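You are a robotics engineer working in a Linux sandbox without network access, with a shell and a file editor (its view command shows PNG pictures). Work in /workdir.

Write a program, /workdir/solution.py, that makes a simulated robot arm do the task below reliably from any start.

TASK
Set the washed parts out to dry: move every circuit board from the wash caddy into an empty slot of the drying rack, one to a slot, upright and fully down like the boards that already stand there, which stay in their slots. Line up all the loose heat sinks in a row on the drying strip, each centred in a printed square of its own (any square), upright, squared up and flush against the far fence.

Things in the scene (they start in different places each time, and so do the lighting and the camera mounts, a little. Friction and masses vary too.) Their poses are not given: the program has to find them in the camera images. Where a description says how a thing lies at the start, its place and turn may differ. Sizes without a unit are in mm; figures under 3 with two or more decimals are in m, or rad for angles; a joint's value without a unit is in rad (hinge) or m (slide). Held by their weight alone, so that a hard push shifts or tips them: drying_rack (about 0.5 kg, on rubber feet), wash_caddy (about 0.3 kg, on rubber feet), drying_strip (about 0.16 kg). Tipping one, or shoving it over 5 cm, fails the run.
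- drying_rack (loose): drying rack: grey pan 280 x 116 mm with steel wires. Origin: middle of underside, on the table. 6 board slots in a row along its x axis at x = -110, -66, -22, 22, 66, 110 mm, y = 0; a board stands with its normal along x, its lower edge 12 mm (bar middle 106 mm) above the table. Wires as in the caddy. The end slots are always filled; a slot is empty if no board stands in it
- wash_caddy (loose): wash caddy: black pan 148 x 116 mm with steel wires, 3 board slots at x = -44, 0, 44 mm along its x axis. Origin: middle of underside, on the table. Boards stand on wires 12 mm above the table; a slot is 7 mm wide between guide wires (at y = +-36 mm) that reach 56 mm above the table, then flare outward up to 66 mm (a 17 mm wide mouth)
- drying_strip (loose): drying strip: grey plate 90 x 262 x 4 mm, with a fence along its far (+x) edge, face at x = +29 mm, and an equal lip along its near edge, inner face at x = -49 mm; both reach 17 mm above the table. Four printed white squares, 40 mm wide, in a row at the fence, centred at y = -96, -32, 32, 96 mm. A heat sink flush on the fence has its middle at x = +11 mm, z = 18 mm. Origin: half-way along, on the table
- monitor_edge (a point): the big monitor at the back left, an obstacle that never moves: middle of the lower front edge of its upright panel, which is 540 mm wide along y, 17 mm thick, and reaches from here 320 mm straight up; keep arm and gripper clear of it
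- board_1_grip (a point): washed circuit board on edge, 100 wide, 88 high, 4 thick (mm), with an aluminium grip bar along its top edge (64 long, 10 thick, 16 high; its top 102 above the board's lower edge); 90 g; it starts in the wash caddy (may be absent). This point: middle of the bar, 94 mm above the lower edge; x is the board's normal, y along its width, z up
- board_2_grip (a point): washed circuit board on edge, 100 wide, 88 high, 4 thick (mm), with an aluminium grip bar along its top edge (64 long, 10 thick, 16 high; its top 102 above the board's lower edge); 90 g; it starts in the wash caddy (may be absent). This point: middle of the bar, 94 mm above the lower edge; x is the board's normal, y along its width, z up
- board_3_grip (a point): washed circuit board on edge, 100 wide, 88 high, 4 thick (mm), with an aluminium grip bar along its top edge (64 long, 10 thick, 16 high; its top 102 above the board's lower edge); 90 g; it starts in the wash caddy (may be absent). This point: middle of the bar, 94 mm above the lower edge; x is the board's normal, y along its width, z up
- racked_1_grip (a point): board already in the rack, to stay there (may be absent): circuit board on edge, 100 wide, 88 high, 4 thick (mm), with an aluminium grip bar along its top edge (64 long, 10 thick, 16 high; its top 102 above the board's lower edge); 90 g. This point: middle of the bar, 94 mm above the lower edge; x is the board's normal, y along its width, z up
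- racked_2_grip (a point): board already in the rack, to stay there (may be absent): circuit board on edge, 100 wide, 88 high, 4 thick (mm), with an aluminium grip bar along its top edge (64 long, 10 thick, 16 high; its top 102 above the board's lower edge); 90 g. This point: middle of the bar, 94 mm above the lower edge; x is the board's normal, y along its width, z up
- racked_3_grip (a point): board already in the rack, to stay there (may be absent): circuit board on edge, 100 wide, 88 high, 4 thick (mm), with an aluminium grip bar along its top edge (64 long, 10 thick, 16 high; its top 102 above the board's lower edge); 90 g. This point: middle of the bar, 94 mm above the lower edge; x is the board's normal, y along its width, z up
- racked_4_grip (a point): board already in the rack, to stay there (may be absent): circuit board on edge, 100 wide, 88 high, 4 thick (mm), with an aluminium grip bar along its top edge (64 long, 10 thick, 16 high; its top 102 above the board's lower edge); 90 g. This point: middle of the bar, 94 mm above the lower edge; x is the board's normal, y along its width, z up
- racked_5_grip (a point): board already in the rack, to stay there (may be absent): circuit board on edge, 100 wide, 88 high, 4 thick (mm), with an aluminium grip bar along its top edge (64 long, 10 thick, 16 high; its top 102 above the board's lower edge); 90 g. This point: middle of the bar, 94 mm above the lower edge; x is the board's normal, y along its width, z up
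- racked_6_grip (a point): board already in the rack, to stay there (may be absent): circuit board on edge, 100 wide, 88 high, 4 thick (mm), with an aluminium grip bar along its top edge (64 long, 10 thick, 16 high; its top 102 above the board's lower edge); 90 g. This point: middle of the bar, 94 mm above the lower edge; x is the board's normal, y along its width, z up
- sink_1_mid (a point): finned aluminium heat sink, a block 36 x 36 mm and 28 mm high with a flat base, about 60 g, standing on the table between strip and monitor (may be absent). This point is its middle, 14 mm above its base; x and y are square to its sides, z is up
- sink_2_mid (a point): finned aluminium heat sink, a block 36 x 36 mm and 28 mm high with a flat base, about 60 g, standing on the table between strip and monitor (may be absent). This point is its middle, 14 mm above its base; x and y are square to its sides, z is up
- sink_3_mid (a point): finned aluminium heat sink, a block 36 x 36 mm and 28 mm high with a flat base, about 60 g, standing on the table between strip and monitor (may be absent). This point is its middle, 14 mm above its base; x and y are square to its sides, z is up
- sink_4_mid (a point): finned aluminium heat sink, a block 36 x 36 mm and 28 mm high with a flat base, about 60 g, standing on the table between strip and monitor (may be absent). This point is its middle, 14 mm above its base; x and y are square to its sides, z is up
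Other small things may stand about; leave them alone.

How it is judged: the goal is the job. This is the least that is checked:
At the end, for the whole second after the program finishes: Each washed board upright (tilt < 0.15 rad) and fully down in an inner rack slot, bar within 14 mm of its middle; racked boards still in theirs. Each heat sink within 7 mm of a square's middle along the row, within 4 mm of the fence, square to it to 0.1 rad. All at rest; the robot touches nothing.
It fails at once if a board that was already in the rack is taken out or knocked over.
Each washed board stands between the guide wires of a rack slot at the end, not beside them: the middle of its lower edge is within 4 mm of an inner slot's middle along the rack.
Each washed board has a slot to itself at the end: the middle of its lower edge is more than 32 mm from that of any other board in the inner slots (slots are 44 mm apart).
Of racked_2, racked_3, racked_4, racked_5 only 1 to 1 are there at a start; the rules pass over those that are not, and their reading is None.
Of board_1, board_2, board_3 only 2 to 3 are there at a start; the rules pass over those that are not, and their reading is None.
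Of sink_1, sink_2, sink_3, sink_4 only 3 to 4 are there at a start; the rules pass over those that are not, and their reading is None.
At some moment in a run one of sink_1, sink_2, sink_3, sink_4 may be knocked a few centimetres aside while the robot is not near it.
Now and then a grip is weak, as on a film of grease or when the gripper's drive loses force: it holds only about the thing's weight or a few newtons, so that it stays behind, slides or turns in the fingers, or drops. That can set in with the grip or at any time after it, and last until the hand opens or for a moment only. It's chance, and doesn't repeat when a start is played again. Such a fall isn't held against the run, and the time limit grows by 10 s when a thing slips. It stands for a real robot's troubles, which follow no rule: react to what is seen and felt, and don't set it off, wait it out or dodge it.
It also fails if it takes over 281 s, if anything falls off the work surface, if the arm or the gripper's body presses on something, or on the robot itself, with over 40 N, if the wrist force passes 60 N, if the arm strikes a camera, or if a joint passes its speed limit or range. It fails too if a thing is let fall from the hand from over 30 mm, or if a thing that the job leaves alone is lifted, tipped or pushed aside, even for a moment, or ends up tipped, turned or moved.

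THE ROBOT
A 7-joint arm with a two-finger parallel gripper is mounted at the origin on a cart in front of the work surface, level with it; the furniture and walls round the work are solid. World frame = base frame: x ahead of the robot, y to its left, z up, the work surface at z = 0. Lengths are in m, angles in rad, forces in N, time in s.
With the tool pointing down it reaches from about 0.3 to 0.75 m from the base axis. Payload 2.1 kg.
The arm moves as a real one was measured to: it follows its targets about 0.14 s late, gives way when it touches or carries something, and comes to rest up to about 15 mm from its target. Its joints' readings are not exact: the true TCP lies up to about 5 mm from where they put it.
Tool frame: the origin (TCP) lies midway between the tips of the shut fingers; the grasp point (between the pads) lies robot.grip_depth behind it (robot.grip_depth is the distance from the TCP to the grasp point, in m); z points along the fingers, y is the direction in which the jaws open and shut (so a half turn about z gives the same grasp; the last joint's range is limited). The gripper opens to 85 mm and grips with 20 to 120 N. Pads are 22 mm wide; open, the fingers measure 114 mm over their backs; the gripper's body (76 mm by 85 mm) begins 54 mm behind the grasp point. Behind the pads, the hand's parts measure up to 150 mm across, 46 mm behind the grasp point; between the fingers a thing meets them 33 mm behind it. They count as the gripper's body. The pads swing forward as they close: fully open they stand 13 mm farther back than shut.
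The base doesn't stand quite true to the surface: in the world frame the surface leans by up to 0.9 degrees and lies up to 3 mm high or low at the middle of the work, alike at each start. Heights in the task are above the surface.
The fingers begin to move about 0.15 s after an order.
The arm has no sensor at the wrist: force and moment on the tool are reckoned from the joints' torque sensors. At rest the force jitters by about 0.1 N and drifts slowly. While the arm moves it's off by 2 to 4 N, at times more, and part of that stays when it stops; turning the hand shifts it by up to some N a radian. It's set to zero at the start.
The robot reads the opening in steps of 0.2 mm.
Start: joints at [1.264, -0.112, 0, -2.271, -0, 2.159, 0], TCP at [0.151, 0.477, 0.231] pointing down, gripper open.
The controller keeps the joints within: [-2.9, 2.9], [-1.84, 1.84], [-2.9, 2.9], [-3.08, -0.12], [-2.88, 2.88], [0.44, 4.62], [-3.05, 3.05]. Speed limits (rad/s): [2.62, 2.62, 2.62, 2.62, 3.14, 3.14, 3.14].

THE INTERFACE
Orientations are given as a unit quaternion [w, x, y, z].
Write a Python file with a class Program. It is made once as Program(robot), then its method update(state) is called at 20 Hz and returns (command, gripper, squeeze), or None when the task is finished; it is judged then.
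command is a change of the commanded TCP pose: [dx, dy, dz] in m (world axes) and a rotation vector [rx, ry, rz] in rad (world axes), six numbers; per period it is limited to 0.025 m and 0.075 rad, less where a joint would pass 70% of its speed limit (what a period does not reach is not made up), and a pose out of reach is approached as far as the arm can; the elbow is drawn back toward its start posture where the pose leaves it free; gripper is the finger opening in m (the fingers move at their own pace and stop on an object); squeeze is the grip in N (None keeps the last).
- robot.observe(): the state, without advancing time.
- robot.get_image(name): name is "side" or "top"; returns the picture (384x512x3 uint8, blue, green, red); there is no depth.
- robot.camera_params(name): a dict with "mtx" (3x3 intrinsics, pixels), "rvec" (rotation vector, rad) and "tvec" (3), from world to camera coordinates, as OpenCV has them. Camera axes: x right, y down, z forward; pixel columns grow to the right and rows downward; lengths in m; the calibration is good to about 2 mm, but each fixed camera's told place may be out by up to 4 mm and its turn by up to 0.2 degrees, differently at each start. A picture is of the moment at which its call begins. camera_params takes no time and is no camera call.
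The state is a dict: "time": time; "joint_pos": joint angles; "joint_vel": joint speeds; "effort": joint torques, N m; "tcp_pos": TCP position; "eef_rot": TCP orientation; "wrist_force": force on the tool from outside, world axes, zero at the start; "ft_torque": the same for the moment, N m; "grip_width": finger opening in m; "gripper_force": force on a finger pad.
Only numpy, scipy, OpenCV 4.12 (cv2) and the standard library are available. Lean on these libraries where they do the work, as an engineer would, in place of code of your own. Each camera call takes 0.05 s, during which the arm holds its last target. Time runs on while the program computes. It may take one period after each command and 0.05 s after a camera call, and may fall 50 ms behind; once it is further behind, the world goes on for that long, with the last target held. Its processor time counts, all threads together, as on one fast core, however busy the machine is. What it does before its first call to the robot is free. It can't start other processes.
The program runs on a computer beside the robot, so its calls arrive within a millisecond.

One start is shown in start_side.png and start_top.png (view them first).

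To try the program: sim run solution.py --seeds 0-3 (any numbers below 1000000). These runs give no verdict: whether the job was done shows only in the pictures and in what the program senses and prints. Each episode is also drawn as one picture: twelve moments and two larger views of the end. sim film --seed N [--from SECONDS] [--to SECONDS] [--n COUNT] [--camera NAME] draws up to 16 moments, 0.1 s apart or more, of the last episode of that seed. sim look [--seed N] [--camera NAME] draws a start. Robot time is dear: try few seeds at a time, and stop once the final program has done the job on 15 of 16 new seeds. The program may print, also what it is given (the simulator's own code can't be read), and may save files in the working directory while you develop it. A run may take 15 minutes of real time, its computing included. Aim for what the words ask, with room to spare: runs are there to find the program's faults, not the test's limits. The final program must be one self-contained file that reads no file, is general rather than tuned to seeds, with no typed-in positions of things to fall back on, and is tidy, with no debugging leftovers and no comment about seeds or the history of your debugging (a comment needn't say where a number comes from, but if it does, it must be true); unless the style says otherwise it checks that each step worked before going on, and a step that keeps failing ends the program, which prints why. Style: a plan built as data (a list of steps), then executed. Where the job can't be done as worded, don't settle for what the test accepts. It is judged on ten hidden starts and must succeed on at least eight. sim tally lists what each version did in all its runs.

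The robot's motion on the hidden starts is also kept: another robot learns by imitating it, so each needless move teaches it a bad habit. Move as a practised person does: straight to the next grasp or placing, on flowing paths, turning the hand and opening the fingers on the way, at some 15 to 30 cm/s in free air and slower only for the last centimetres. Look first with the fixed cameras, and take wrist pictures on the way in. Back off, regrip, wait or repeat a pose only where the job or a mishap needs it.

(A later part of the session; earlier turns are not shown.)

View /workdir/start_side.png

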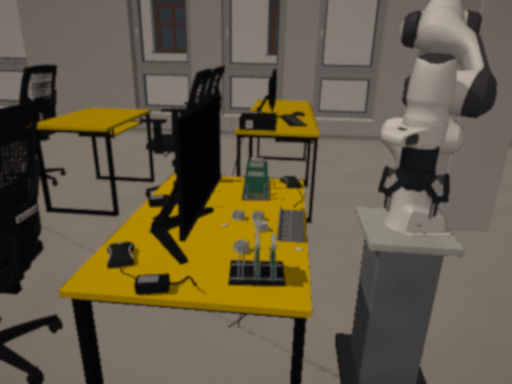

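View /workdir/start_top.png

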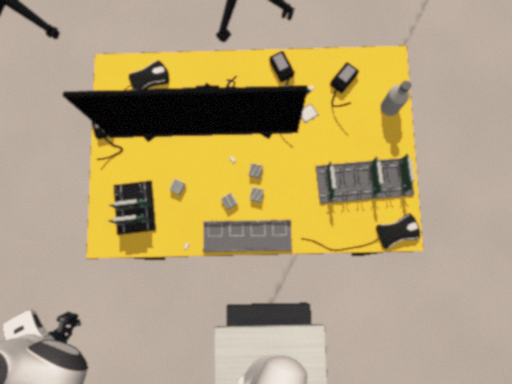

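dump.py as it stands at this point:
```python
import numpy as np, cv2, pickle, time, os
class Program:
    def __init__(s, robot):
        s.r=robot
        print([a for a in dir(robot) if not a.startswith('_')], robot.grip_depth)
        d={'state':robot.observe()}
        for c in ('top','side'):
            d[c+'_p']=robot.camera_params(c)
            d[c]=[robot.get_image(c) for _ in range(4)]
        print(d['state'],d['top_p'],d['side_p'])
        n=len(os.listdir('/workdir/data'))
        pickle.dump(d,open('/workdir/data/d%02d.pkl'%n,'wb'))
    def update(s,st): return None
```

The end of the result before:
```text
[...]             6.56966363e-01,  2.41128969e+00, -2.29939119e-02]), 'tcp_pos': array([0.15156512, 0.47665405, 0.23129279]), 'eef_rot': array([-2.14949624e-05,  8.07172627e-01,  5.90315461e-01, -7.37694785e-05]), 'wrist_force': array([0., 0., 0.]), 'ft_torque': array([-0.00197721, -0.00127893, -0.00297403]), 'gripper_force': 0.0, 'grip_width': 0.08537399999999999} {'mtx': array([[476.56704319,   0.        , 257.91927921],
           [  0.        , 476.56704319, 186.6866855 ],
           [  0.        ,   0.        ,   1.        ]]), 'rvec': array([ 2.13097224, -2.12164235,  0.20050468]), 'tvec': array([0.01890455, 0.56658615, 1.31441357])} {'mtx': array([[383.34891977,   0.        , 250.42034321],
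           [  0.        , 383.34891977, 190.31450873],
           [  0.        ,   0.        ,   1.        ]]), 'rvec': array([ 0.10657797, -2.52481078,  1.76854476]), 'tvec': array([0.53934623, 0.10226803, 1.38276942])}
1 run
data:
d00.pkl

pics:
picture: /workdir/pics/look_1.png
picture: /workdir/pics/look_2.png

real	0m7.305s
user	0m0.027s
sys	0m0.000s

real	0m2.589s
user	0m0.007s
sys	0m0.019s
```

```bash
cd /workdir; for s in 2 3 4 5 6 7 8 9; do sim look --seed $s --camera top; done; python3 -c "
import cv2,glob,numpy as np
for f in sorted(glob.glob('pics/*')): print(f,cv2.imread(f).shape)"
```

View /workdir/pics/look_1.png

```text
picture: /workdir/pics/look_3.png
picture: /workdir/pics/look_4.png
picture: /workdir/pics/look_5.png
picture: /workdir/pics/look_6.png
picture: /workdir/pics/look_7.png
picture: /workdir/pics/look_8.png
picture: /workdir/pics/look_9.png
picture: /workdir/pics/look_10.png
pics/look_1.png (384, 512, 3)
pics/look_10.png (384, 512, 3)
pics/look_2.png (384, 512, 3)
pics/look_3.png (384, 512, 3)
pics/look_4.png (384, 512, 3)
pics/look_5.png (384, 512, 3)
pics/look_6.png (384, 512, 3)
pics/look_7.png (384, 512, 3)
pics/look_8.png (384, 512, 3)
pics/look_9.png (384, 512, 3)
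```

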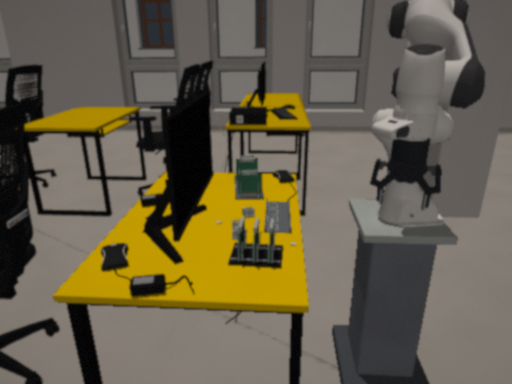

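```bash
cd /workdir; python3 -c "
import cv2,glob,numpy as np
ims=[cv2.resize(cv2.imread('pics/look_%d.png'%i)[30:290,60:460],None,fx=1.6,fy=1.6,interpolation=cv2.INTER_CUBIC) for i in range(2,11)]
cv2.imwrite('/tmp/m.png',np.vstack([np.hstack(ims[i:i+3]) for i in (0,3,6)]))"
```

View /tmp/m.png

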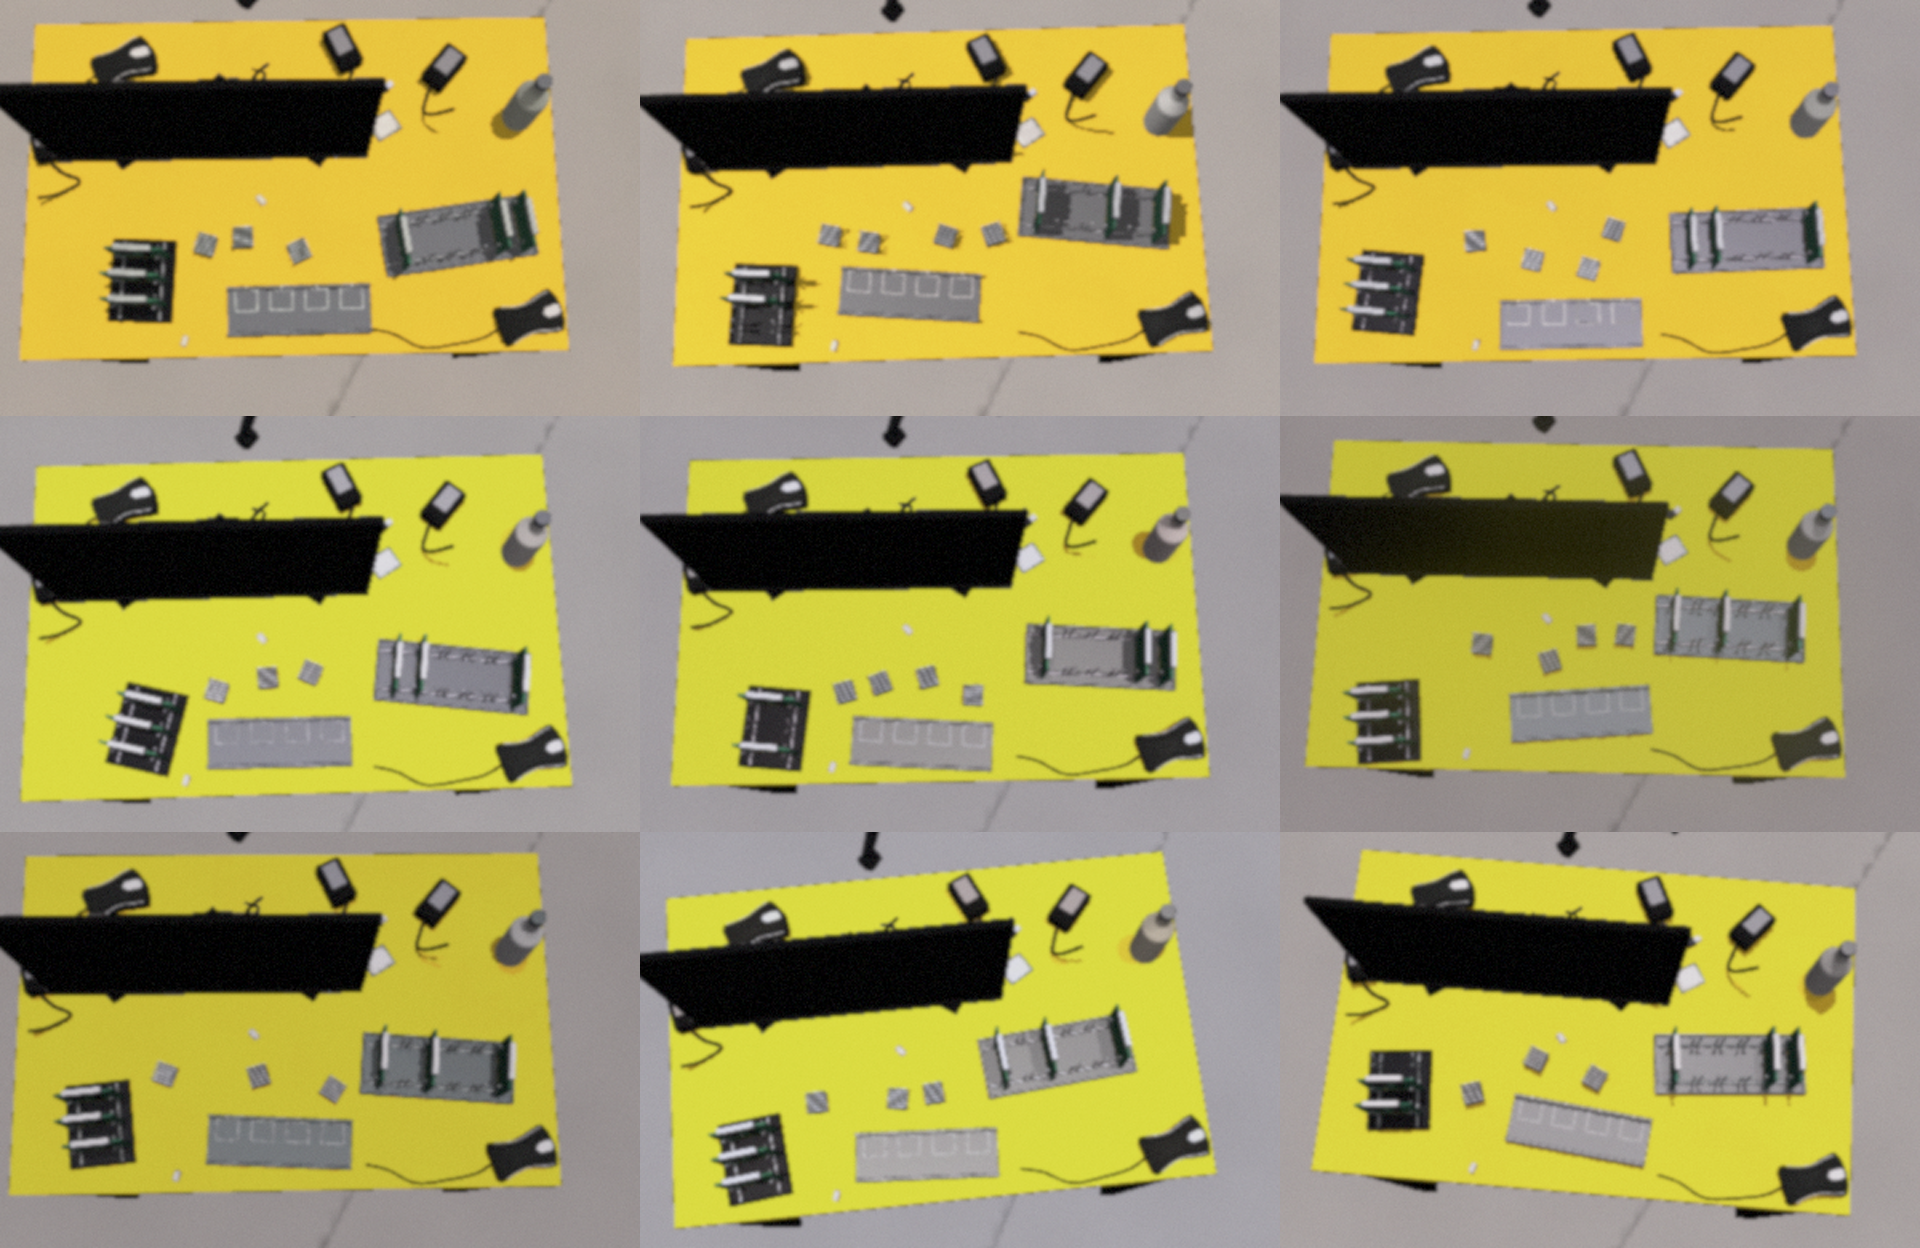

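```bash
cd /workdir; sed -i '/print/d' dump.py; sim run dump.py --seeds 1-9 | grep seed; ls data; python3 -c "
import pickle,glob,cv2,numpy as np
np.set_printoptions(precision=3,suppress=True)
for f in sorted(glob.glob('data/d*')):
    d=pickle.load(open(f,'rb'))
    for c in ('top','side'):
        p=d[c+'_p'];R=cv2.Rodrigues(p['rvec'])[0];print(c,-R.T@p['tvec'],R[2],p['mtx'][0,0],p['mtx'][:2,2],np.std(np.float32(d[c][0])-d[c][1])/1.41)
"
```

```text
seed 1: ran (1.7 s)
seed 2: ran (1.7 s)
seed 3: ran (1.7 s)
seed 4: ran (1.7 s)
seed 5: ran (1.7 s)
seed 6: ran (1.7 s)
seed 7: ran (1.7 s)
seed 8: ran (1.7 s)
seed 9: ran (1.7 s)
d00.pkl
d01.pkl
d02.pkl
d03.pkl
d04.pkl
d05.pkl
d06.pkl
d07.pkl
d08.pkl
d09.pkl
top [0.316 0.026 1.396] [ 0.183 -0.003 -0.983] 476.56704319401445 [257.919 186.687] 1.8023591
side [0.42  1.308 0.572] [ 0.086 -0.936 -0.341] 383.34891977426656 [250.42  190.315] 0.9594788
top [0.303 0.008 1.42 ] [ 0.178  0.001 -0.984] 476.56704319401445 [257.919 186.687] 1.7578136
side [0.442 1.306 0.59 ] [ 0.087 -0.931 -0.355] 383.34891977426656 [250.42  190.315] 0.94605815
top [0.318 0.007 1.415] [ 0.166  0.002 -0.986] 476.56704319401445 [257.919 186.687] 1.7855147
side [0.42  1.303 0.586] [ 0.095 -0.928 -0.361] 383.34891977426656 [250.42  190.315] 0.988655
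top [0.318 0.014 1.393] [ 0.159 -0.009 -0.987] 476.56704319401445 [257.919 186.687] 1.7729472
side [0.438 1.313 0.595] [ 0.07 -0.93 -0.36] 383.34891977426656 [250.42  190.315] 0.95570993
top [0.32  0.013 1.391] [ 0.185 -0.011 -0.983] 476.56704319401445 [257.919 186.687] 1.7532259
side [0.427 1.315 0.595] [ 0.094 -0.933 -0.347] 383.34891977426656 [250.42  190.315] 0.8858752
top [0.294 0.013 1.42 ] [ 0.19  -0.005 -0.982] 476.56704319401445 [257.919 186.687] 1.7745565
side [0.45  1.303 0.58 ] [ 0.068 -0.931 -0.358] 383.34891977426656 [250.42  190.315] 0.984283
top [ 0.302 -0.006  1.42 ] [ 0.174  0.004 -0.985] 476.56704319401445 [257.919 186.687] 1.7671447
side [0.424 1.301 0.595] [ 0.087 -0.926 -0.368] 383.34891977426656 [250.42  190.315] 0.9718599
top [0.32  0.024 1.389] [ 0.165 -0.028 -0.986] 476.56704319401445 [257.919 186.687] 1.8305641
side [0.422 1.287 0.565] [ 0.09  -0.936 -0.34 ] 383.34891977426656 [250.42  190.315] 0.9513685
top [0.293 0.021 1.41 ] [ 0.193 -0.016 -0.981] 476.56704319401445 [257.919 186.687] 1.7670275
side [0.449 1.317 0.587] [ 0.082 -0.93  -0.357] 383.34891977426656 [250.42  190.315] 0.8858262
top [0.29  0.007 1.416] [ 0.193  0.012 -0.981] 476.56704319401445 [257.919 186.687] 1.7623541
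side [0.439 1.287 0.58 ] [ 0.092 -0.927 -0.363] 383.34891977426656 [250.42  190.315] 0.86241406
```

```bash
cd /workdir; cat > /tmp/v.py <<'E'
import pickle,glob,cv2,numpy as np
out=[];out2=[]
for f in sorted(glob.glob('data/d*'))[:6]:
    d=pickle.load(open(f,'rb'));p=d['top_p'];R=cv2.Rodrigues(p['rvec'])[0]
    im=np.mean(d['top'],0).astype(np.float32)
    X,Y=np.meshgrid(np.arange(.85,.28,-.0012),np.arange(.52,-.52,-.0012),indexing='ij')
    P=np.stack([X,Y,0*X],-1)@R.T+p['tvec'];P=P@p['mtx'].T
    r=cv2.remap(im,np.float32(P[...,0]/P[...,2]),np.float32(P[...,1]/P[...,2]),cv2.INTER_CUBIC)
    for x in np.arange(.3,.85,.1): r[int((.85-x)/.0012),::6]=(0,0,255)
    for y in np.arange(-.5,.51,.1): r[::6,int((.52-y)/.0012)]=(0,0,255)
    out.append(r)
    out2.append(cv2.resize(np.mean(d['side'],0)[140:300,170:320]*1.4,None,fx=4,fy=4,interpolation=cv2.INTER_CUBIC))
cv2.imwrite('/tmp/m.png',np.vstack([np.hstack(out[i:i+2]) for i in (0,2,4)]))
cv2.imwrite('/tmp/s.png',np.vstack([np.hstack(out2[i:i+3]) for i in (0,3)]))
E
python3 /tmp/v.py
```

View /tmp/m.png

View /tmp/s.png

```text
[ WARN:0@0.164] global loadsave.cpp:1063 imwrite_ Unsupported depth image for selected encoder is fallbacked to CV_8U.
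```

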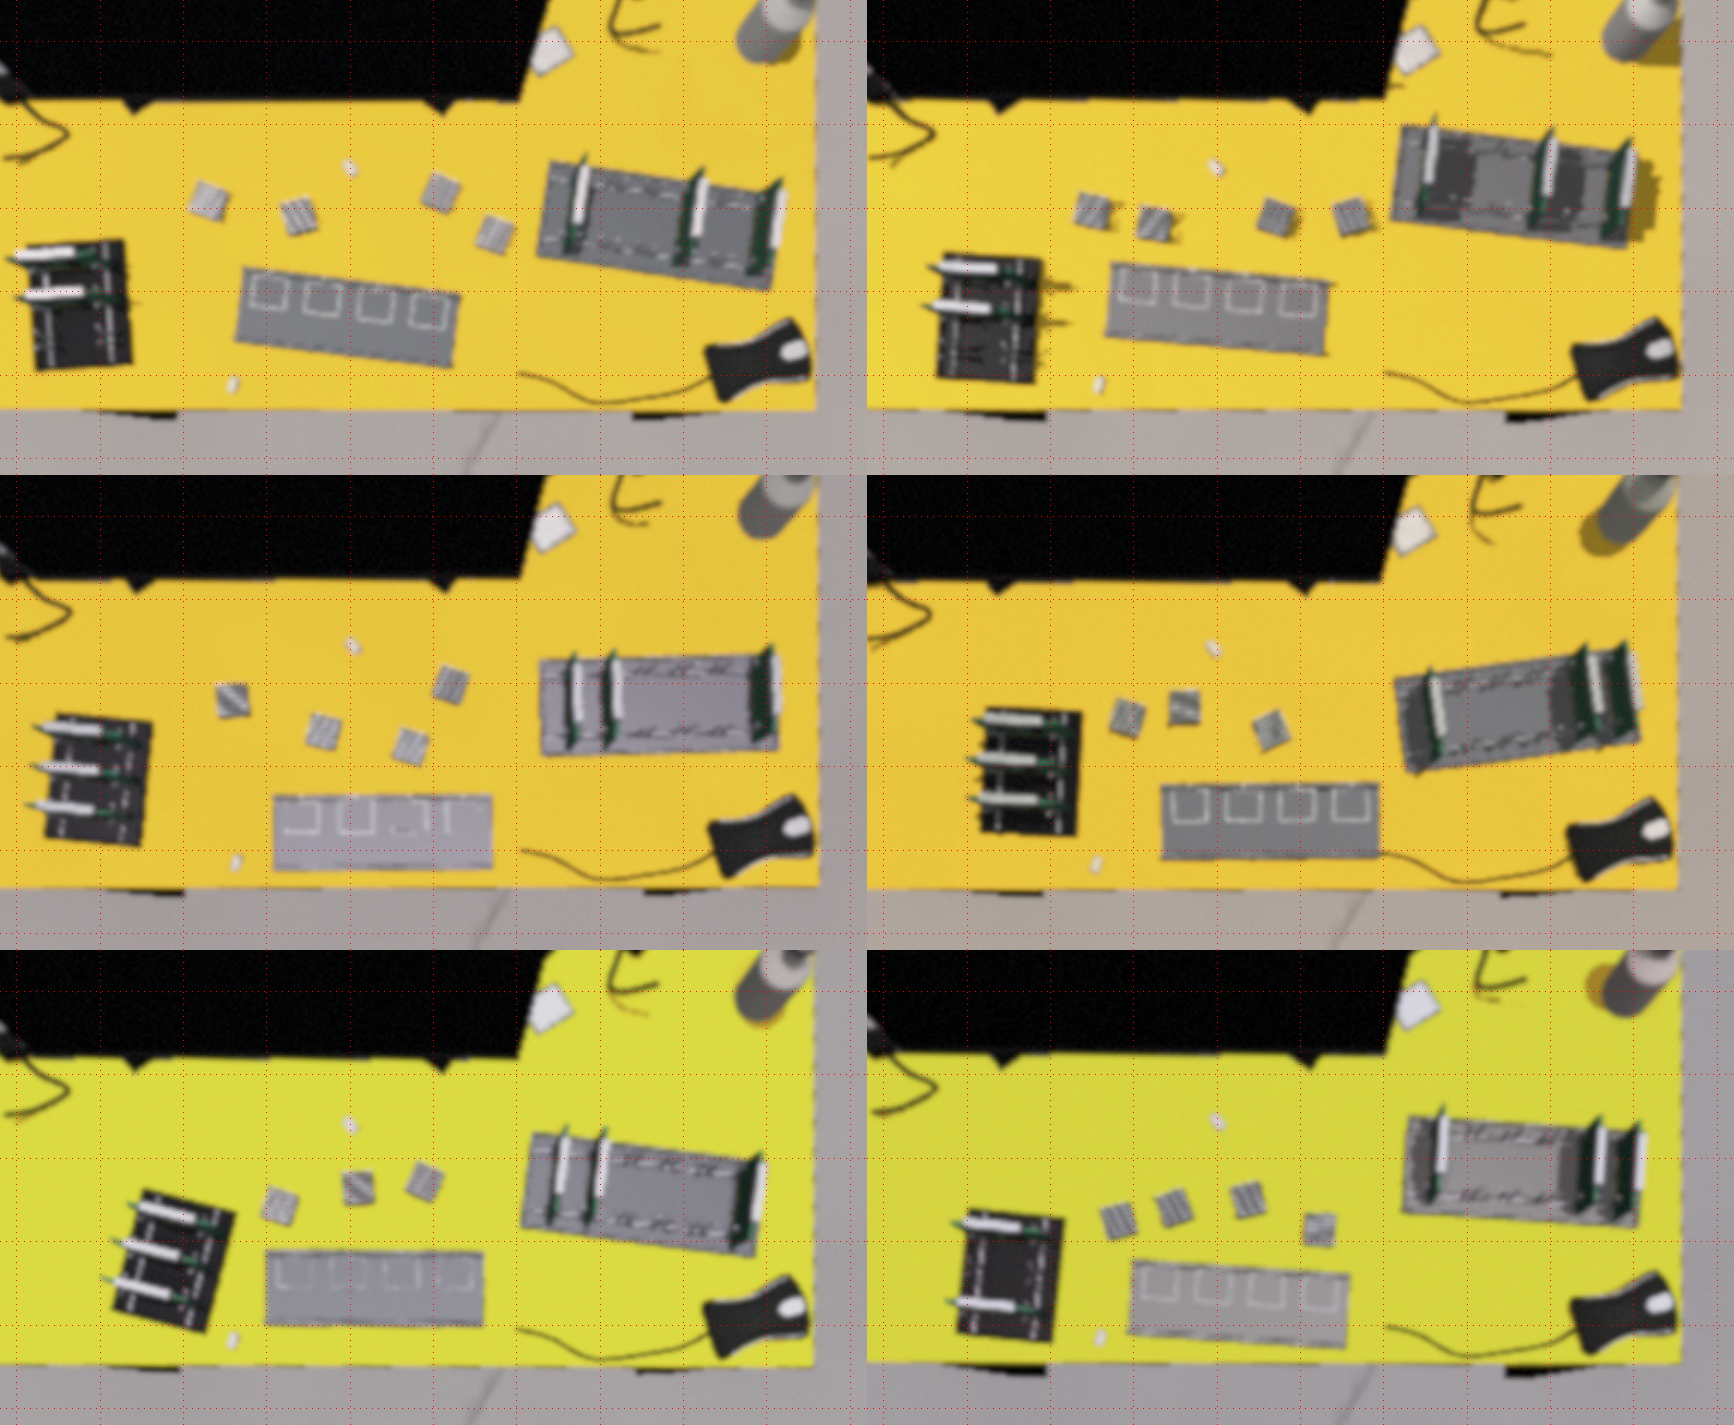

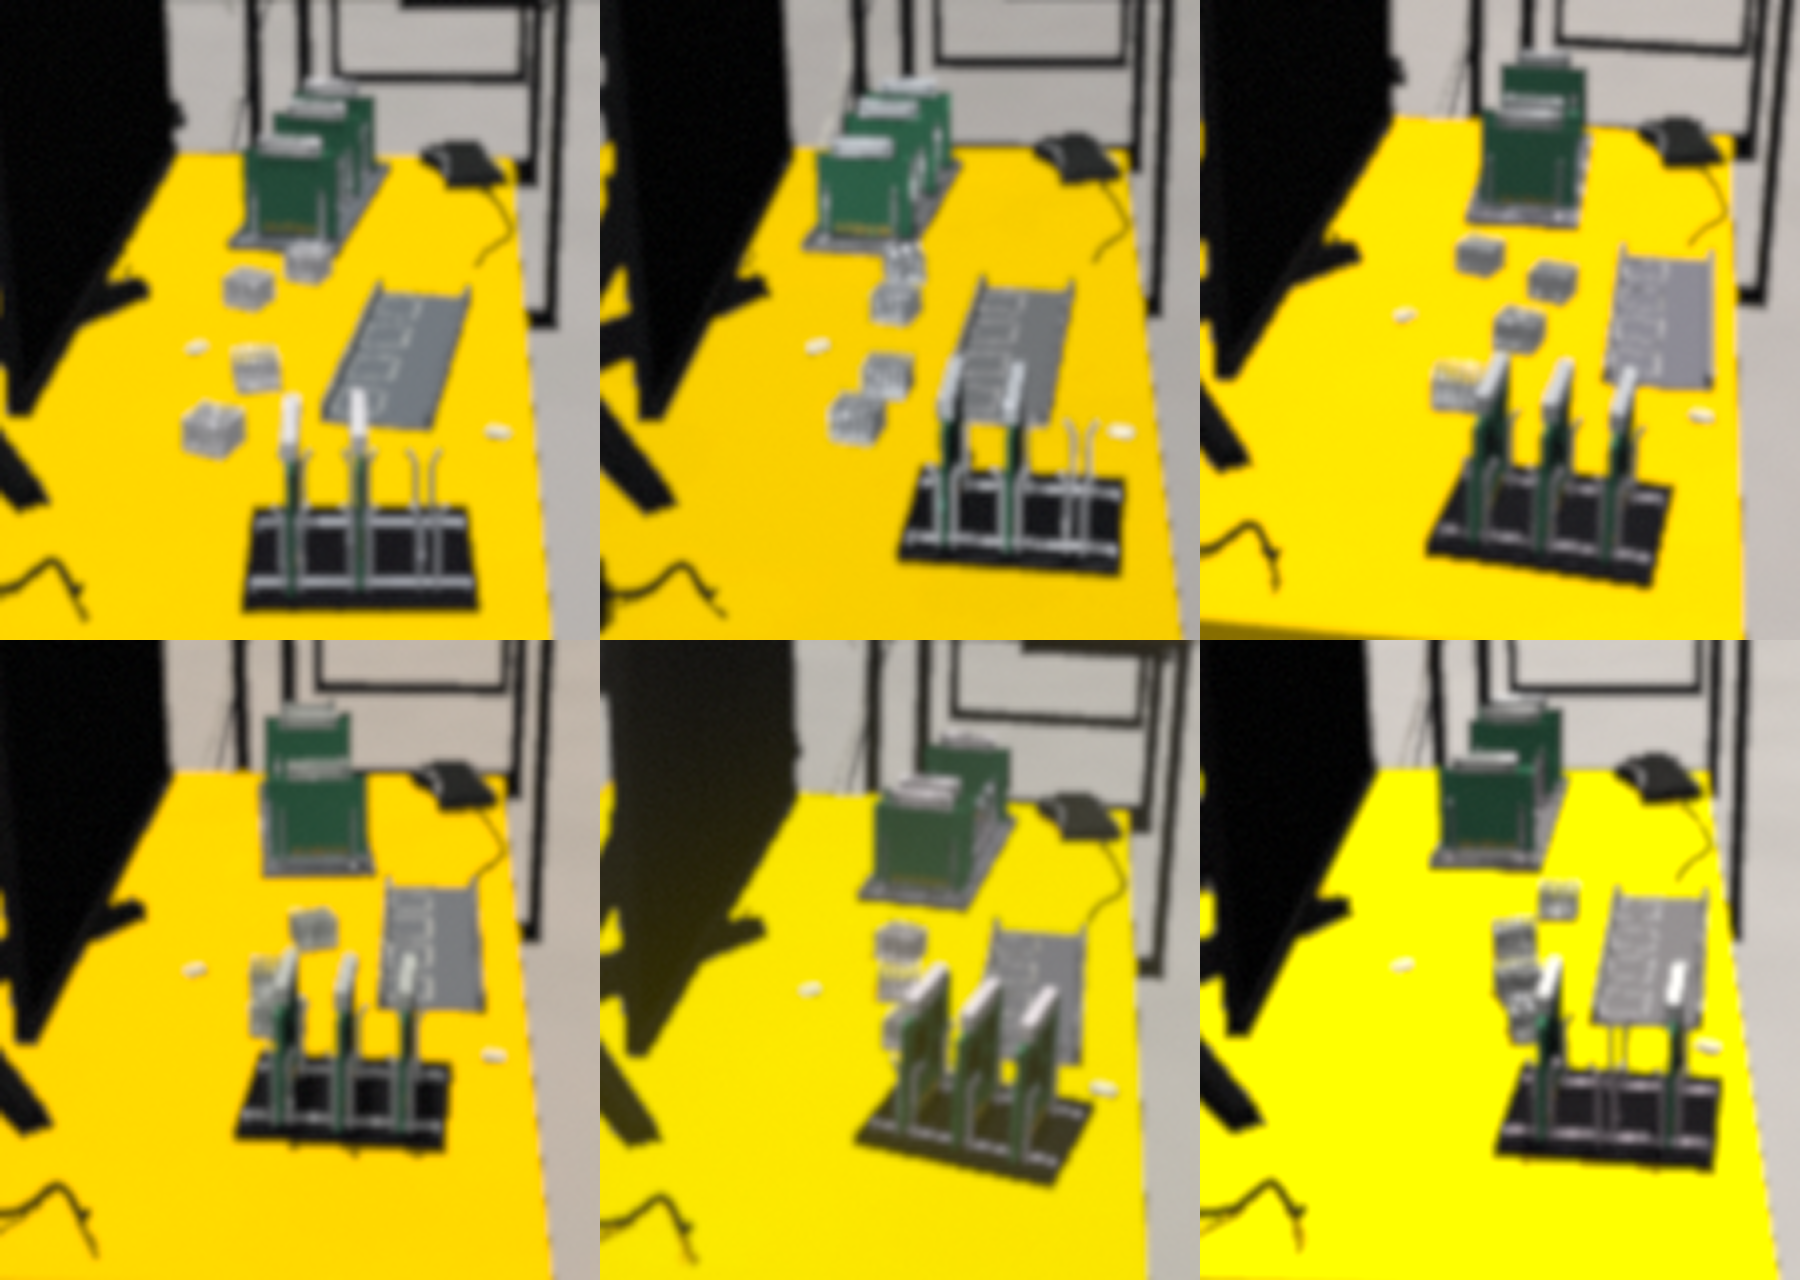

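```bash
cd /workdir; cat > per.py <<'E'
import itertools
import cv2
import numpy as np
from scipy.spatial.transform import Rotation

def rot_z(a):
    c, s = np.cos(a), np.sin(a)
    return np.array([[c, -s, 0], [s, c, 0], [0, 0, 1.0]])

def box(xs, ys, zs):
    return np.array(list(itertools.product(xs, ys, zs)), float)

def cbox(l,w,z0,z1): return box((-l/2,l/2),(-w/2,w/2),(z0,z1))

def put(points, pose):
    return np.asarray(points) @ rot_z(pose[2]).T + [pose[0], pose[1], 0]

class Camera:
    def __init__(s, p):
        s.K=p['mtx']; s.R=cv2.Rodrigues(np.asarray(p['rvec'],float))[0]; s.t=np.ravel(p['tvec'])
        s.centre=-s.R.T@s.t; s.shift=np.zeros(2)
    def project(s,P):
        q=(np.asarray(P)@s.R.T+s.t)@s.K.T
        return q[...,:2]/q[...,2:]+s.shift

def sample(img,uv):
    uv=np.float32(uv)
    return cv2.remap(img,uv[...,0],uv[...,1],cv2.INTER_LINEAR,borderMode=cv2.BORDER_REPLICATE)

def yellow(img): return img@np.float32([-1,.5,.5])

def outline(cam,P,step=1.5,trim=1.5):
    uv=cam.project(P)
    h=cv2.convexHull(np.float32(uv),returnPoints=False).ravel()
    W=[];N=[];c=uv[h].mean(0)
    for a,b in zip(h,np.roll(h,-1)):
        d=uv[b]-uv[a];L=np.hypot(*d)
        if L<2*trim+.5: continue
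        n=np.array([d[1],-d[0]])/L
        n*=np.sign(n@(uv[a]-c))
        f=np.linspace(trim,L-trim,int((L-2*trim)/step)+2)/L
        w=np.zeros((len(f),len(P)));w[:,a]=1-f;w[:,b]=f
        W.append(w);N.append(np.tile(n,(len(f),1)))
    return np.vstack(W),np.vstack(N)

S=np.arange(-2.5,2.6,.5)
def fit(cam,feat,model,p,minc,iters=6):
    p=np.array(p,float)
    for _ in range(iters):
        P=model(p);W,N=outline(cam,P)
        uv=cam.project(W@P)
        pr=sample(feat,uv[:,None]+S[None,:,None]*N[:,None])
        a,b=pr[:,:2].mean(1),pr[:,-2:].mean(1)
        c=b-a; ok=c>minc
        off=(np.clip((b[:,None]-pr)/np.maximum(c,1e-3)[:,None],0,1).mean(1)-.5)*5.5
        J=np.stack([((cam.project(W@model(p+1e-4*e))-uv)*N).sum(1)/1e-4 for e in np.eye(len(p))],1)
        w0=ok*np.clip(c/np.percentile(c,80),0,1)**2;w=w0
        for k in range(4):
            d=np.linalg.lstsq(J*w[:,None],off*w,rcond=None)[0]
            r=off-J@d; w=w0/np.sqrt(1+(r/.25)**2)
        p+=d
    return p,np.median(abs(r[ok])),ok.mean()

RES=.003
GX,GY=np.meshgrid(np.arange(.30,.80,RES),np.arange(-.58,.58,RES),indexing='ij')
def find_rect(m,L,Wd,angles):
    best=(-9,)
    c=(m.shape[1]/2,m.shape[0]/2)
    for a in angles:
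        M=cv2.getRotationMatrix2D(c,-np.degrees(a),1)
        r=cv2.warpAffine(m,M,m.shape[::-1],borderValue=1)
        k=(int(Wd/RES)|1,int(L/RES)|1);k2=(k[0]+8,k[1]+8)
        i=cv2.boxFilter(r,-1,k,normalize=False);o=cv2.boxFilter(r,-1,k2,normalize=False)
        sc=i/np.prod(k)-(o-i)/(np.prod(k2)-np.prod(k))
        _,v,_,l=cv2.minMaxLoc(sc)
        if v>best[0]:
            u=cv2.invertAffineTransform(M)@[*l,1]
            best=(v,GX[0,0]+u[1]*RES,GY[0,0]+u[0]*RES,a)
    return best
if __name__=='__main__':
    import pickle,glob,time
    np.set_printoptions(precision=4,suppress=True,linewidth=150)
    for f in sorted(glob.glob('data/d*')):
        d=pickle.load(open(f,'rb'));cam=Camera(d['top_p']);side=Camera(d['side_p'])
        im=np.float32(d['top'][0]);Y=yellow(im);Ys=yellow(np.float32(d['side'][0]))
        r=sample(im,cam.project(np.stack([GX,GY,0*GX+.005],-1)))
        y=yellow(r);ty=np.percentile(y,75)
        m=np.float32(y<.35*ty)
        print(f,ty)
        for n,L,Wd,a0,h in(('rack',.28,.116,np.pi/2,.006),('caddy',.148,.116,0,.006),('strip',.09,.262,0,.004)):
            t=time.time()
            b=find_rect(m,L,Wd,a0+np.arange(-.5,.51,.05))
            t1=time.time()
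            mod=lambda p:put(cbox(p[3],p[4],0,h),p)
            p,e,o=fit(cam,Y,mod,[*b[1:],L,Wd],.3*ty)
            t2=time.time()
            p2,e2,o2=fit(side,Ys,lambda q:put(cbox(L,Wd,0,q[2]),[q[0],q[1],p[2]]),[*p[:2],h],.2*ty,10)
            print(n,np.array(b),p,round(e,2),round(o,2),(p2-[*p[:2],0])*1000,round(e2,2),round(t1-t,3),round(t2-t1,3))
E
python3 per.py
```

```text
data/d00.pkl 154.15381
 ** On entry to DLASCL parameter number  4 had an illegal value
 ** On entry to DLASCL parameter number  4 had an illegal value
/workdir/per.py:57: RuntimeWarning: divide by zero encountered in divide
  w0=ok*np.clip(c/np.percentile(c,80),0,1)**2;w=w0
/workdir/per.py:57: RuntimeWarning: invalid value encountered in divide
  w0=ok*np.clip(c/np.percentile(c,80),0,1)**2;w=w0
Traceback (most recent call last):
  File "/workdir/per.py", line 95, in <module>
    p,e,o=fit(cam,Y,mod,[*b[1:],L,Wd],.3*ty)
          ~~~^^^^^^^^^^^^^^^^^^^^^^^^^^^^^^^
  File "/workdir/per.py", line 59, in fit
    d=np.linalg.lstsq(J*w[:,None],off*w,rcond=None)[0]
      ~~~~~~~~~~~~~~~^^^^^^^^^^^^^^^^^^^^^^^^^^^^^^
numpy.linalg.LinAlgError: SVD did not converge in Linear Least Squares
```

```bash
cd /workdir; sed -i 's/            t1=time.time()/            t1=time.time();print(b)/' per.py; python3 per.py 2>&1 | head -5
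```

```text
/workdir/per.py:57: RuntimeWarning: divide by zero encountered in divide
  w0=ok*np.clip(c/np.percentile(c,80),0,1)**2;w=w0
/workdir/per.py:57: RuntimeWarning: invalid value encountered in divide
  w0=ok*np.clip(c/np.percentile(c,80),0,1)**2;w=w0
data/d00.pkl 154.15381
```

```bash
cd /workdir; python3 -u per.py 2>&1 | head -4
```

```text
data/d00.pkl 154.15381
(0.8893685248740534, np.float64(0.5757084258406922), np.float64(-0.26020488155505317), np.float64(1.3707963267948964))
/workdir/per.py:57: RuntimeWarning: divide by zero encountered in divide
  w0=ok*np.clip(c/np.percentile(c,80),0,1)**2;w=w0
```

```bash
cd /workdir; sed -i 's/        p+=d/        p+=d;print(p,ok.mean(),np.median(off),J.shape)/' per.py; python3 -u per.py 2>&1 | head -9
```

```text
data/d00.pkl 154.15381
(0.8893685248740534, np.float64(0.5757084258406922), np.float64(-0.26020488155505317), np.float64(1.3707963267948964))
[  64740.3104  319366.6581       1.4267 -651725.5836       0.1068] 0.6 -0.14379887 (175, 5)
/workdir/per.py:57: RuntimeWarning: divide by zero encountered in divide
  w0=ok*np.clip(c/np.percentile(c,80),0,1)**2;w=w0
/workdir/per.py:57: RuntimeWarning: invalid value encountered in divide
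  w0=ok*np.clip(c/np.percentile(c,80),0,1)**2;w=w0
 ** On entry to DLASCL parameter number  4 had an illegal value
 ** On entry to DLASCL parameter number  4 had an illegal value
```

```bash
cd /workdir; sed -i 's/;print(p,ok.mean(),np.median(off),J.shape)//; s/;print(b)//; s/d=np.linalg.lstsq(J\*w\[:,None\],off\*w,rcond=None)\[0\]/A=J*w[:,None];d=np.linalg.solve(A.T@A+np.eye(len(p))*30,A.T@(off*w))/' per.py; python3 -u per.py 2>&1 
```

```text
data/d00.pkl 154.15381
rack [ 0.8894  0.5757 -0.2602  1.3708] [ 0.5788 -0.271   1.4221  0.2843  0.1155] 0.05 0.97 [-3.8443 19.6117  3.3636] 0.06 0.011 0.004
caddy [0.8864 0.4827 0.4251 0.05  ] [0.4841 0.4238 0.0692 0.1494 0.1145] 0.09 0.95 [-5.5741  6.4939  5.9053] 0.09 0.01 0.003
strip [ 0.938   0.4689  0.1037 -0.1   ] [ 0.4692  0.1033 -0.1217  0.091   0.2616] 0.03 1.0 [-4.2956 11.7908 10.1021] 0.08 0.01 0.003
data/d01.pkl 156.25488
rack [ 0.866   0.6294 -0.2543  1.5208] [ 0.6257 -0.255   1.4469  0.2856  0.1153] 0.08 0.98 [ 1.7145 22.8617  3.8092] 0.06 0.01 0.003
caddy [ 0.914   0.4685  0.3726 -0.05  ] [ 0.468   0.3734 -0.064   0.1495  0.1159] 0.07 0.96 [0.3958 7.324  5.8922] 0.09 0.01 0.003
strip [ 0.9396  0.4805  0.0995 -0.1   ] [ 0.4798  0.0997 -0.085   0.0912  0.2623] 0.05 1.0 [ 2.2144 15.9142  2.6517] 0.24 0.01 0.003
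data/d02.pkl 152.5
rack [ 0.8499  0.573  -0.25    1.5708] [ 0.5734 -0.25    1.5966  0.28    0.1162] 0.08 0.68 [ -1.1023 -29.0828  11.8333] 0.09 0.01 0.003
caddy [ 0.8796  0.4839  0.4037 -0.1   ] [ 0.4841  0.4015 -0.0959  0.1493  0.1139] 0.06 0.93 [-0.2424 -2.6666  7.5709] 0.13 0.01 0.003
strip [ 0.953  0.42   0.062 -0.   ] [0.4213 0.0607 0.0056 0.0917 0.2629] 0.04 1.0 [-1.5326 -3.8453  5.2334] 0.25 0.011 0.003
data/d03.pkl 153.18408
rack [ 0.9111  0.5687 -0.2501  1.7208] [ 0.5677 -0.259   1.7053  0.2835  0.1155] 0.08 1.0 [ 1.4051 -7.8823  5.342 ] 0.07 0.01 0.003
caddy [ 0.9159  0.4931  0.3233 -0.05  ] [ 0.4938  0.3229 -0.0514  0.1493  0.1135] 0.08 0.97 [ 1.6506 -8.5656  7.7107] 0.17 0.01 0.003
strip [ 0.9488  0.435   0.035  -0.    ] [0.4349 0.0362 0.0093 0.0915 0.2612] 0.06 1.0 [ 0.8609 -8.2141  3.4877] 0.2 0.011 0.003
data/d04.pkl 153.26074
rack [ 0.8816  0.5568 -0.2519  1.4708] [ 0.5562 -0.2515  1.4409  0.2847  0.1156] 0.07 1.0 [8.2328 9.159  3.8634] 0.08 0.01 0.003
caddy [ 0.9285  0.4768  0.3119 -0.25  ] [ 0.4764  0.311  -0.2527  0.149   0.1133] 0.04 0.97 [4.1841 1.7932 7.0621] 0.1 0.01 0.003
strip [ 0.9585  0.444   0.071  -0.    ] [ 0.4444  0.0706 -0.0086  0.0914  0.2612] 0.06 1.0 [5.5366 5.3732 2.1807] 0.13 0.01 0.003
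data/d05.pkl 149.87793
rack [ 0.8843  0.5807 -0.2543  1.4708] [ 0.5834 -0.2669  1.504   0.2861  0.1158] 0.12 0.99 [3.1199 1.0525 3.8482] 0.07 0.01 0.003
caddy [ 0.9115  0.4573  0.349  -0.1   ] [ 0.4588  0.3477 -0.1024  0.1491  0.1132] 0.05 0.98 [-0.1217 -2.3652  7.1781] 0.15 0.01 0.003
strip [ 0.9338  0.4235  0.0744 -0.05  ] [ 0.4251  0.0738 -0.0657  0.0915  0.2619] 0.05 1.0 [ 1.1155 -0.0303  3.364 ] 0.22 0.011 0.003
data/d06.pkl 132.6753
rack [ 0.9132  0.636  -0.25    1.5708] [ 0.6339 -0.2501  1.5356  0.2858  0.1165] 0.07 0.99 [-3.5362  4.2659  7.9055] 0.09 0.01 0.003
caddy [0.8629 0.4407 0.389  0.1   ] [0.442  0.3867 0.0871 0.1501 0.1143] 0.08 0.92 [-0.0905  0.763   6.6394] 0.13 0.01 0.003
strip [0.9529 0.4647 0.0296 0.1   ] [0.4653 0.0292 0.0867 0.0927 0.2627] 0.05 1.0 [-4.0554  3.7679  3.8135] 0.19 0.011 0.003
data/d07.pkl 138.94531
rack [ 0.7972  0.5765 -0.2358  1.4708] [ 0.5785 -0.2412  1.489   0.2869  0.1158] 0.08 0.99 [-0.1522  0.699   4.9625] 0.07 0.01 0.003
caddy [0.8917 0.4807 0.3809 0.1   ] [0.4821 0.3797 0.0974 0.1499 0.1137] 0.07 0.94 [-0.737  -2.2793  7.3909] 0.21 0.01 0.003
strip [ 0.9427  0.4436  0.0554 -0.05  ] [ 0.4452  0.0545 -0.0515  0.0914  0.262 ] 0.05 1.0 [-1.0641 -0.4547  3.8911] 0.17 0.011 0.003
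data/d08.pkl 153.23438
rack [ 0.8035  0.6044 -0.1916  1.6708] [ 0.6045 -0.1953  1.655   0.2865  0.1165] 0.06 0.99 [ -0.2616 -12.7407  13.1889] 0.12 0.01 0.003
caddy [0.8812 0.4651 0.3854 0.1   ] [0.4658 0.3845 0.1088 0.15   0.1137] 0.06 0.94 [ -2.0397 -11.6829   8.3783] 0.12 0.01 0.002
strip [ 0.9497  0.4412  0.0675 -0.05  ] [ 0.4423  0.0679 -0.0597  0.0921  0.2629] 0.05 1.0 [ 0.3728 28.9516 22.5625] 0.05 0.01 0.003
data/d09.pkl 152.98633
rack [ 0.8206  0.6231 -0.2196  1.6208] [ 0.6252 -0.223   1.6497  0.2876  0.1167] 0.08 0.99 [-3.2362 22.6611  3.9787] 0.08 0.01 0.003
caddy [0.8842 0.5242 0.3974 0.1   ] [0.5244 0.395  0.0965 0.1502 0.1136] 0.07 0.95 [-3.8954  8.8409  5.7357] 0.17 0.01 0.003
strip [ 0.9633  0.4757  0.0517 -0.1   ] [ 0.4763  0.0517 -0.1065  0.0934  0.2625] 0.03 1.0 [-3.1426 14.5426 14.5868] 0.11 0.01 0.003
```

```bash
cd /workdir; mkdir -p logs; sed '/^if __name__/,$d' per.py > exp.py; cat >> exp.py <<'E'
import pickle
def smooth(u):
    u=min(max(u,0),1); return u**3*(10-15*u+6*u*u)
DOWN=np.diag([1.,-1,-1])
class Program:
    def __init__(s,robot):
        s.r=robot;s.log=[];s.pics=[]
        s.st=robot.observe()
        s.base=s.meas();s.cmd=s.base.copy();s.moves=[];s.bias=np.zeros(4);s.g=.085;s.sq=40;s.gain=np.ones(4)*.1
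        s.gen=s.run();s.tag=''
    def meas(s):
        R=Rotation.from_quat(s.st['eef_rot'],scalar_first=True).as_matrix()
        return np.r_[s.st['tcp_pos'],np.arctan2(R[1,0],R[0,0])]
    def ref(s,t): return s.base+sum(d*smooth((t-a)/T) for a,T,d in s.moves)
    def go(s,p,T,delay=0):
        d=np.nan_to_num(np.array(p,float)-s.ref(1e9));s.moves.append((s.st['time']+delay,T,d))
    def wait(s,T):
        t=s.st['time']+T
        while s.st['time']<t-1e-6: yield
    def pic(s,n):
        st=s.r.observe();im=s.r.get_image(n);s.pics.append((n,s.tag,st,im));return np.float32(im)
    def both(s,tag):
        s.tag=tag;s.pic('top');yield;s.pic('side');yield
    def guard(s,F,T):
        f0=s.st['wrist_force'].copy();t=s.st['time']+T
        while s.st['time']<t:
            if s.st['wrist_force'][2]-f0[2]>F:
                s.base=s.ref(s.st['time']-.15);s.moves=[];print('contact',s.meas());return
            yield
    def run(s):
        cam=Camera(s.r.camera_params('top'));im=s.pic('top');s.pic('side');Y=yellow(im)
        r=sample(im,cam.project(np.stack([GX,GY,0*GX+.005],-1)));y=yellow(r);ty=np.percentile(y,75);m=np.float32(y<.35*ty)
        P={}
        for n,L,Wd,a0,h in(('rack',.28,.116,np.pi/2,.006),('caddy',.148,.116,0,.006),('strip',.09,.262,0,.004)):
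            b=find_rect(m,L,Wd,a0+np.arange(-.5,.51,.05))
            p=fit(cam,Y,lambda p:put(cbox(p[3],p[4],0,h),p),[*b[1:],L,Wd],.3*ty)[0]
            if n=='rack': p[:2]=put([[p[3]/2-.14,0,0]],p)[0,:2]
            P[n]=p[:3]
        k=fit(cam,Y,lambda p:put(cbox(.036,.036,0,.028),p),[.558,.182,-.3],.3*ty,10);print(P,k);k=k[0]
        yield
        N=np.nan
        b=put([[.044,0,0]],P['caddy'])[0];a=P['caddy'][2]+np.pi/2
        s.g=.03;s.tag='approach'
        s.go([b[0],b[1],N,a],2);s.go([N,N,.14,N],1.6,.4);yield from s.wait(2.3)
        yield from s.both('over caddy')
        s.go([N,N,.09,N],1);yield from s.guard(10,1.5)
        s.gain[:]=0;s.g=0;yield from s.wait(1);yield from s.both('grasped')
        s.go([N,N,.22,N],1.3);yield from s.wait(.7);s.gain[:]=.1;yield from s.wait(.7);yield from s.both('lifted')
        t=put([[.022,0,0]],P['rack'])[0]
        s.go([t[0],t[1],N,P['rack'][2]-np.pi/2],3.8)
        for i in range(5):
            yield from s.wait(.6);yield from s.both('carry%d'%i)
        s.go([N,N,.16,N],1);yield from s.wait(1.5);yield from s.both('over rack')
        s.go([N,N,.10,N],2);yield from s.guard(8,2.2);s.gain[:2]=0
        s.go([N,N,.078,N],1.5);yield from s.guard(6,2);s.gain[:]=0;yield from s.both('in rack')
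        s.g=.03;yield from s.wait(.6);s.gain[:]=.1
        s.go([N,N,.15,N],.8);yield from s.wait(.6)
        s.go([k[0],k[1],N,k[2]],2.6);yield from s.both('leave');s.g=.06;yield from s.wait(1.6);yield from s.both('to sink')
        s.go([N,N,.05,N],1.2);yield from s.wait(1.2);yield from s.both('over sink')
        s.go([N,N,.01,N],1);yield from s.guard(10,1.4)
        s.gain[:]=0;s.g=0;yield from s.wait(1);yield from s.both('sink grasped');s.gain[:]=.1
        t=put([[.002,.096,0],[.015,.096,0]],P['strip'])
        s.go([N,N,.05,N],.7);s.go([t[0,0],t[0,1],N,P['strip'][2]],1.2,.4);yield from s.wait(1);yield from s.both('sink carry')
        s.go([N,N,.019,N],.8);yield from s.wait(1.2);yield from s.both('sink hover')
        s.go([t[1,0],t[1,1],N,N],1);yield from s.wait(1.4);yield from s.both('sink fence')
        s.go([N,N,.004,N],1.2);yield from s.guard(4,2);s.gain[:]=0;s.g=.048;yield from s.wait(.6);s.gain[:]=.1
        s.go([N,N,.16,N],1);s.go([b[0],b[1],N,a],2,.5);yield from s.wait(2.8);yield from s.both('end')
        pickle.dump((s.log,s.pics,{c:s.r.camera_params(c) for c in('top','side')},P),open('/workdir/logs/exp.pkl','wb'))
    def update(s,st):
        s.st=st
        try: next(s.gen)
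        except StopIteration: return None
        s.st=st=s.r.observe();t=st['time']
        s.bias=np.clip(s.bias+s.gain*(s.ref(t-.17)-s.meas()),-.025,.025)
        d=s.ref(t)+s.bias-s.cmd
        d[:3]*=min(1,.0249/(np.linalg.norm(d[:3])+1e-9));d[3]=np.clip(d[3],-.074,.074)
        s.cmd=s.cmd+d
        s.log.append((st,s.ref(t),s.cmd.copy(),s.meas(),s.g,s.tag))
        return np.r_[d[:3],0,0,d[3]],s.g,s.sq
E
python3 - <<'E'
import pickle,glob,cv2
for f in sorted(glob.glob('/workdir/data/d*'))[:1]: print(pickle.load(open(f,'rb'))['top_p']['tvec'])
E
sed -i 's/\[.558,.182,-.3\]/[.588,.160,.3]/' exp.py; python3 - <<'E'
import sys;sys.path.insert(0,'/workdir')
from per import *
import pickle
d=pickle.load(open('/workdir/data/d00.pkl','rb'));cam=Camera(d['top_p']);Y=yellow(np.float32(d['top'][0]))
print(fit(cam,Y,lambda p:put(cbox(.036,.036,0,.028),p),[.588,.16,.3],45,10))
E
```

```text
[0.01890455 0.56658615 1.31441357]
(array([0.5879162 , 0.16040289, 0.25752366]), np.float64(0.07127631017233142), np.float64(1.0))
```

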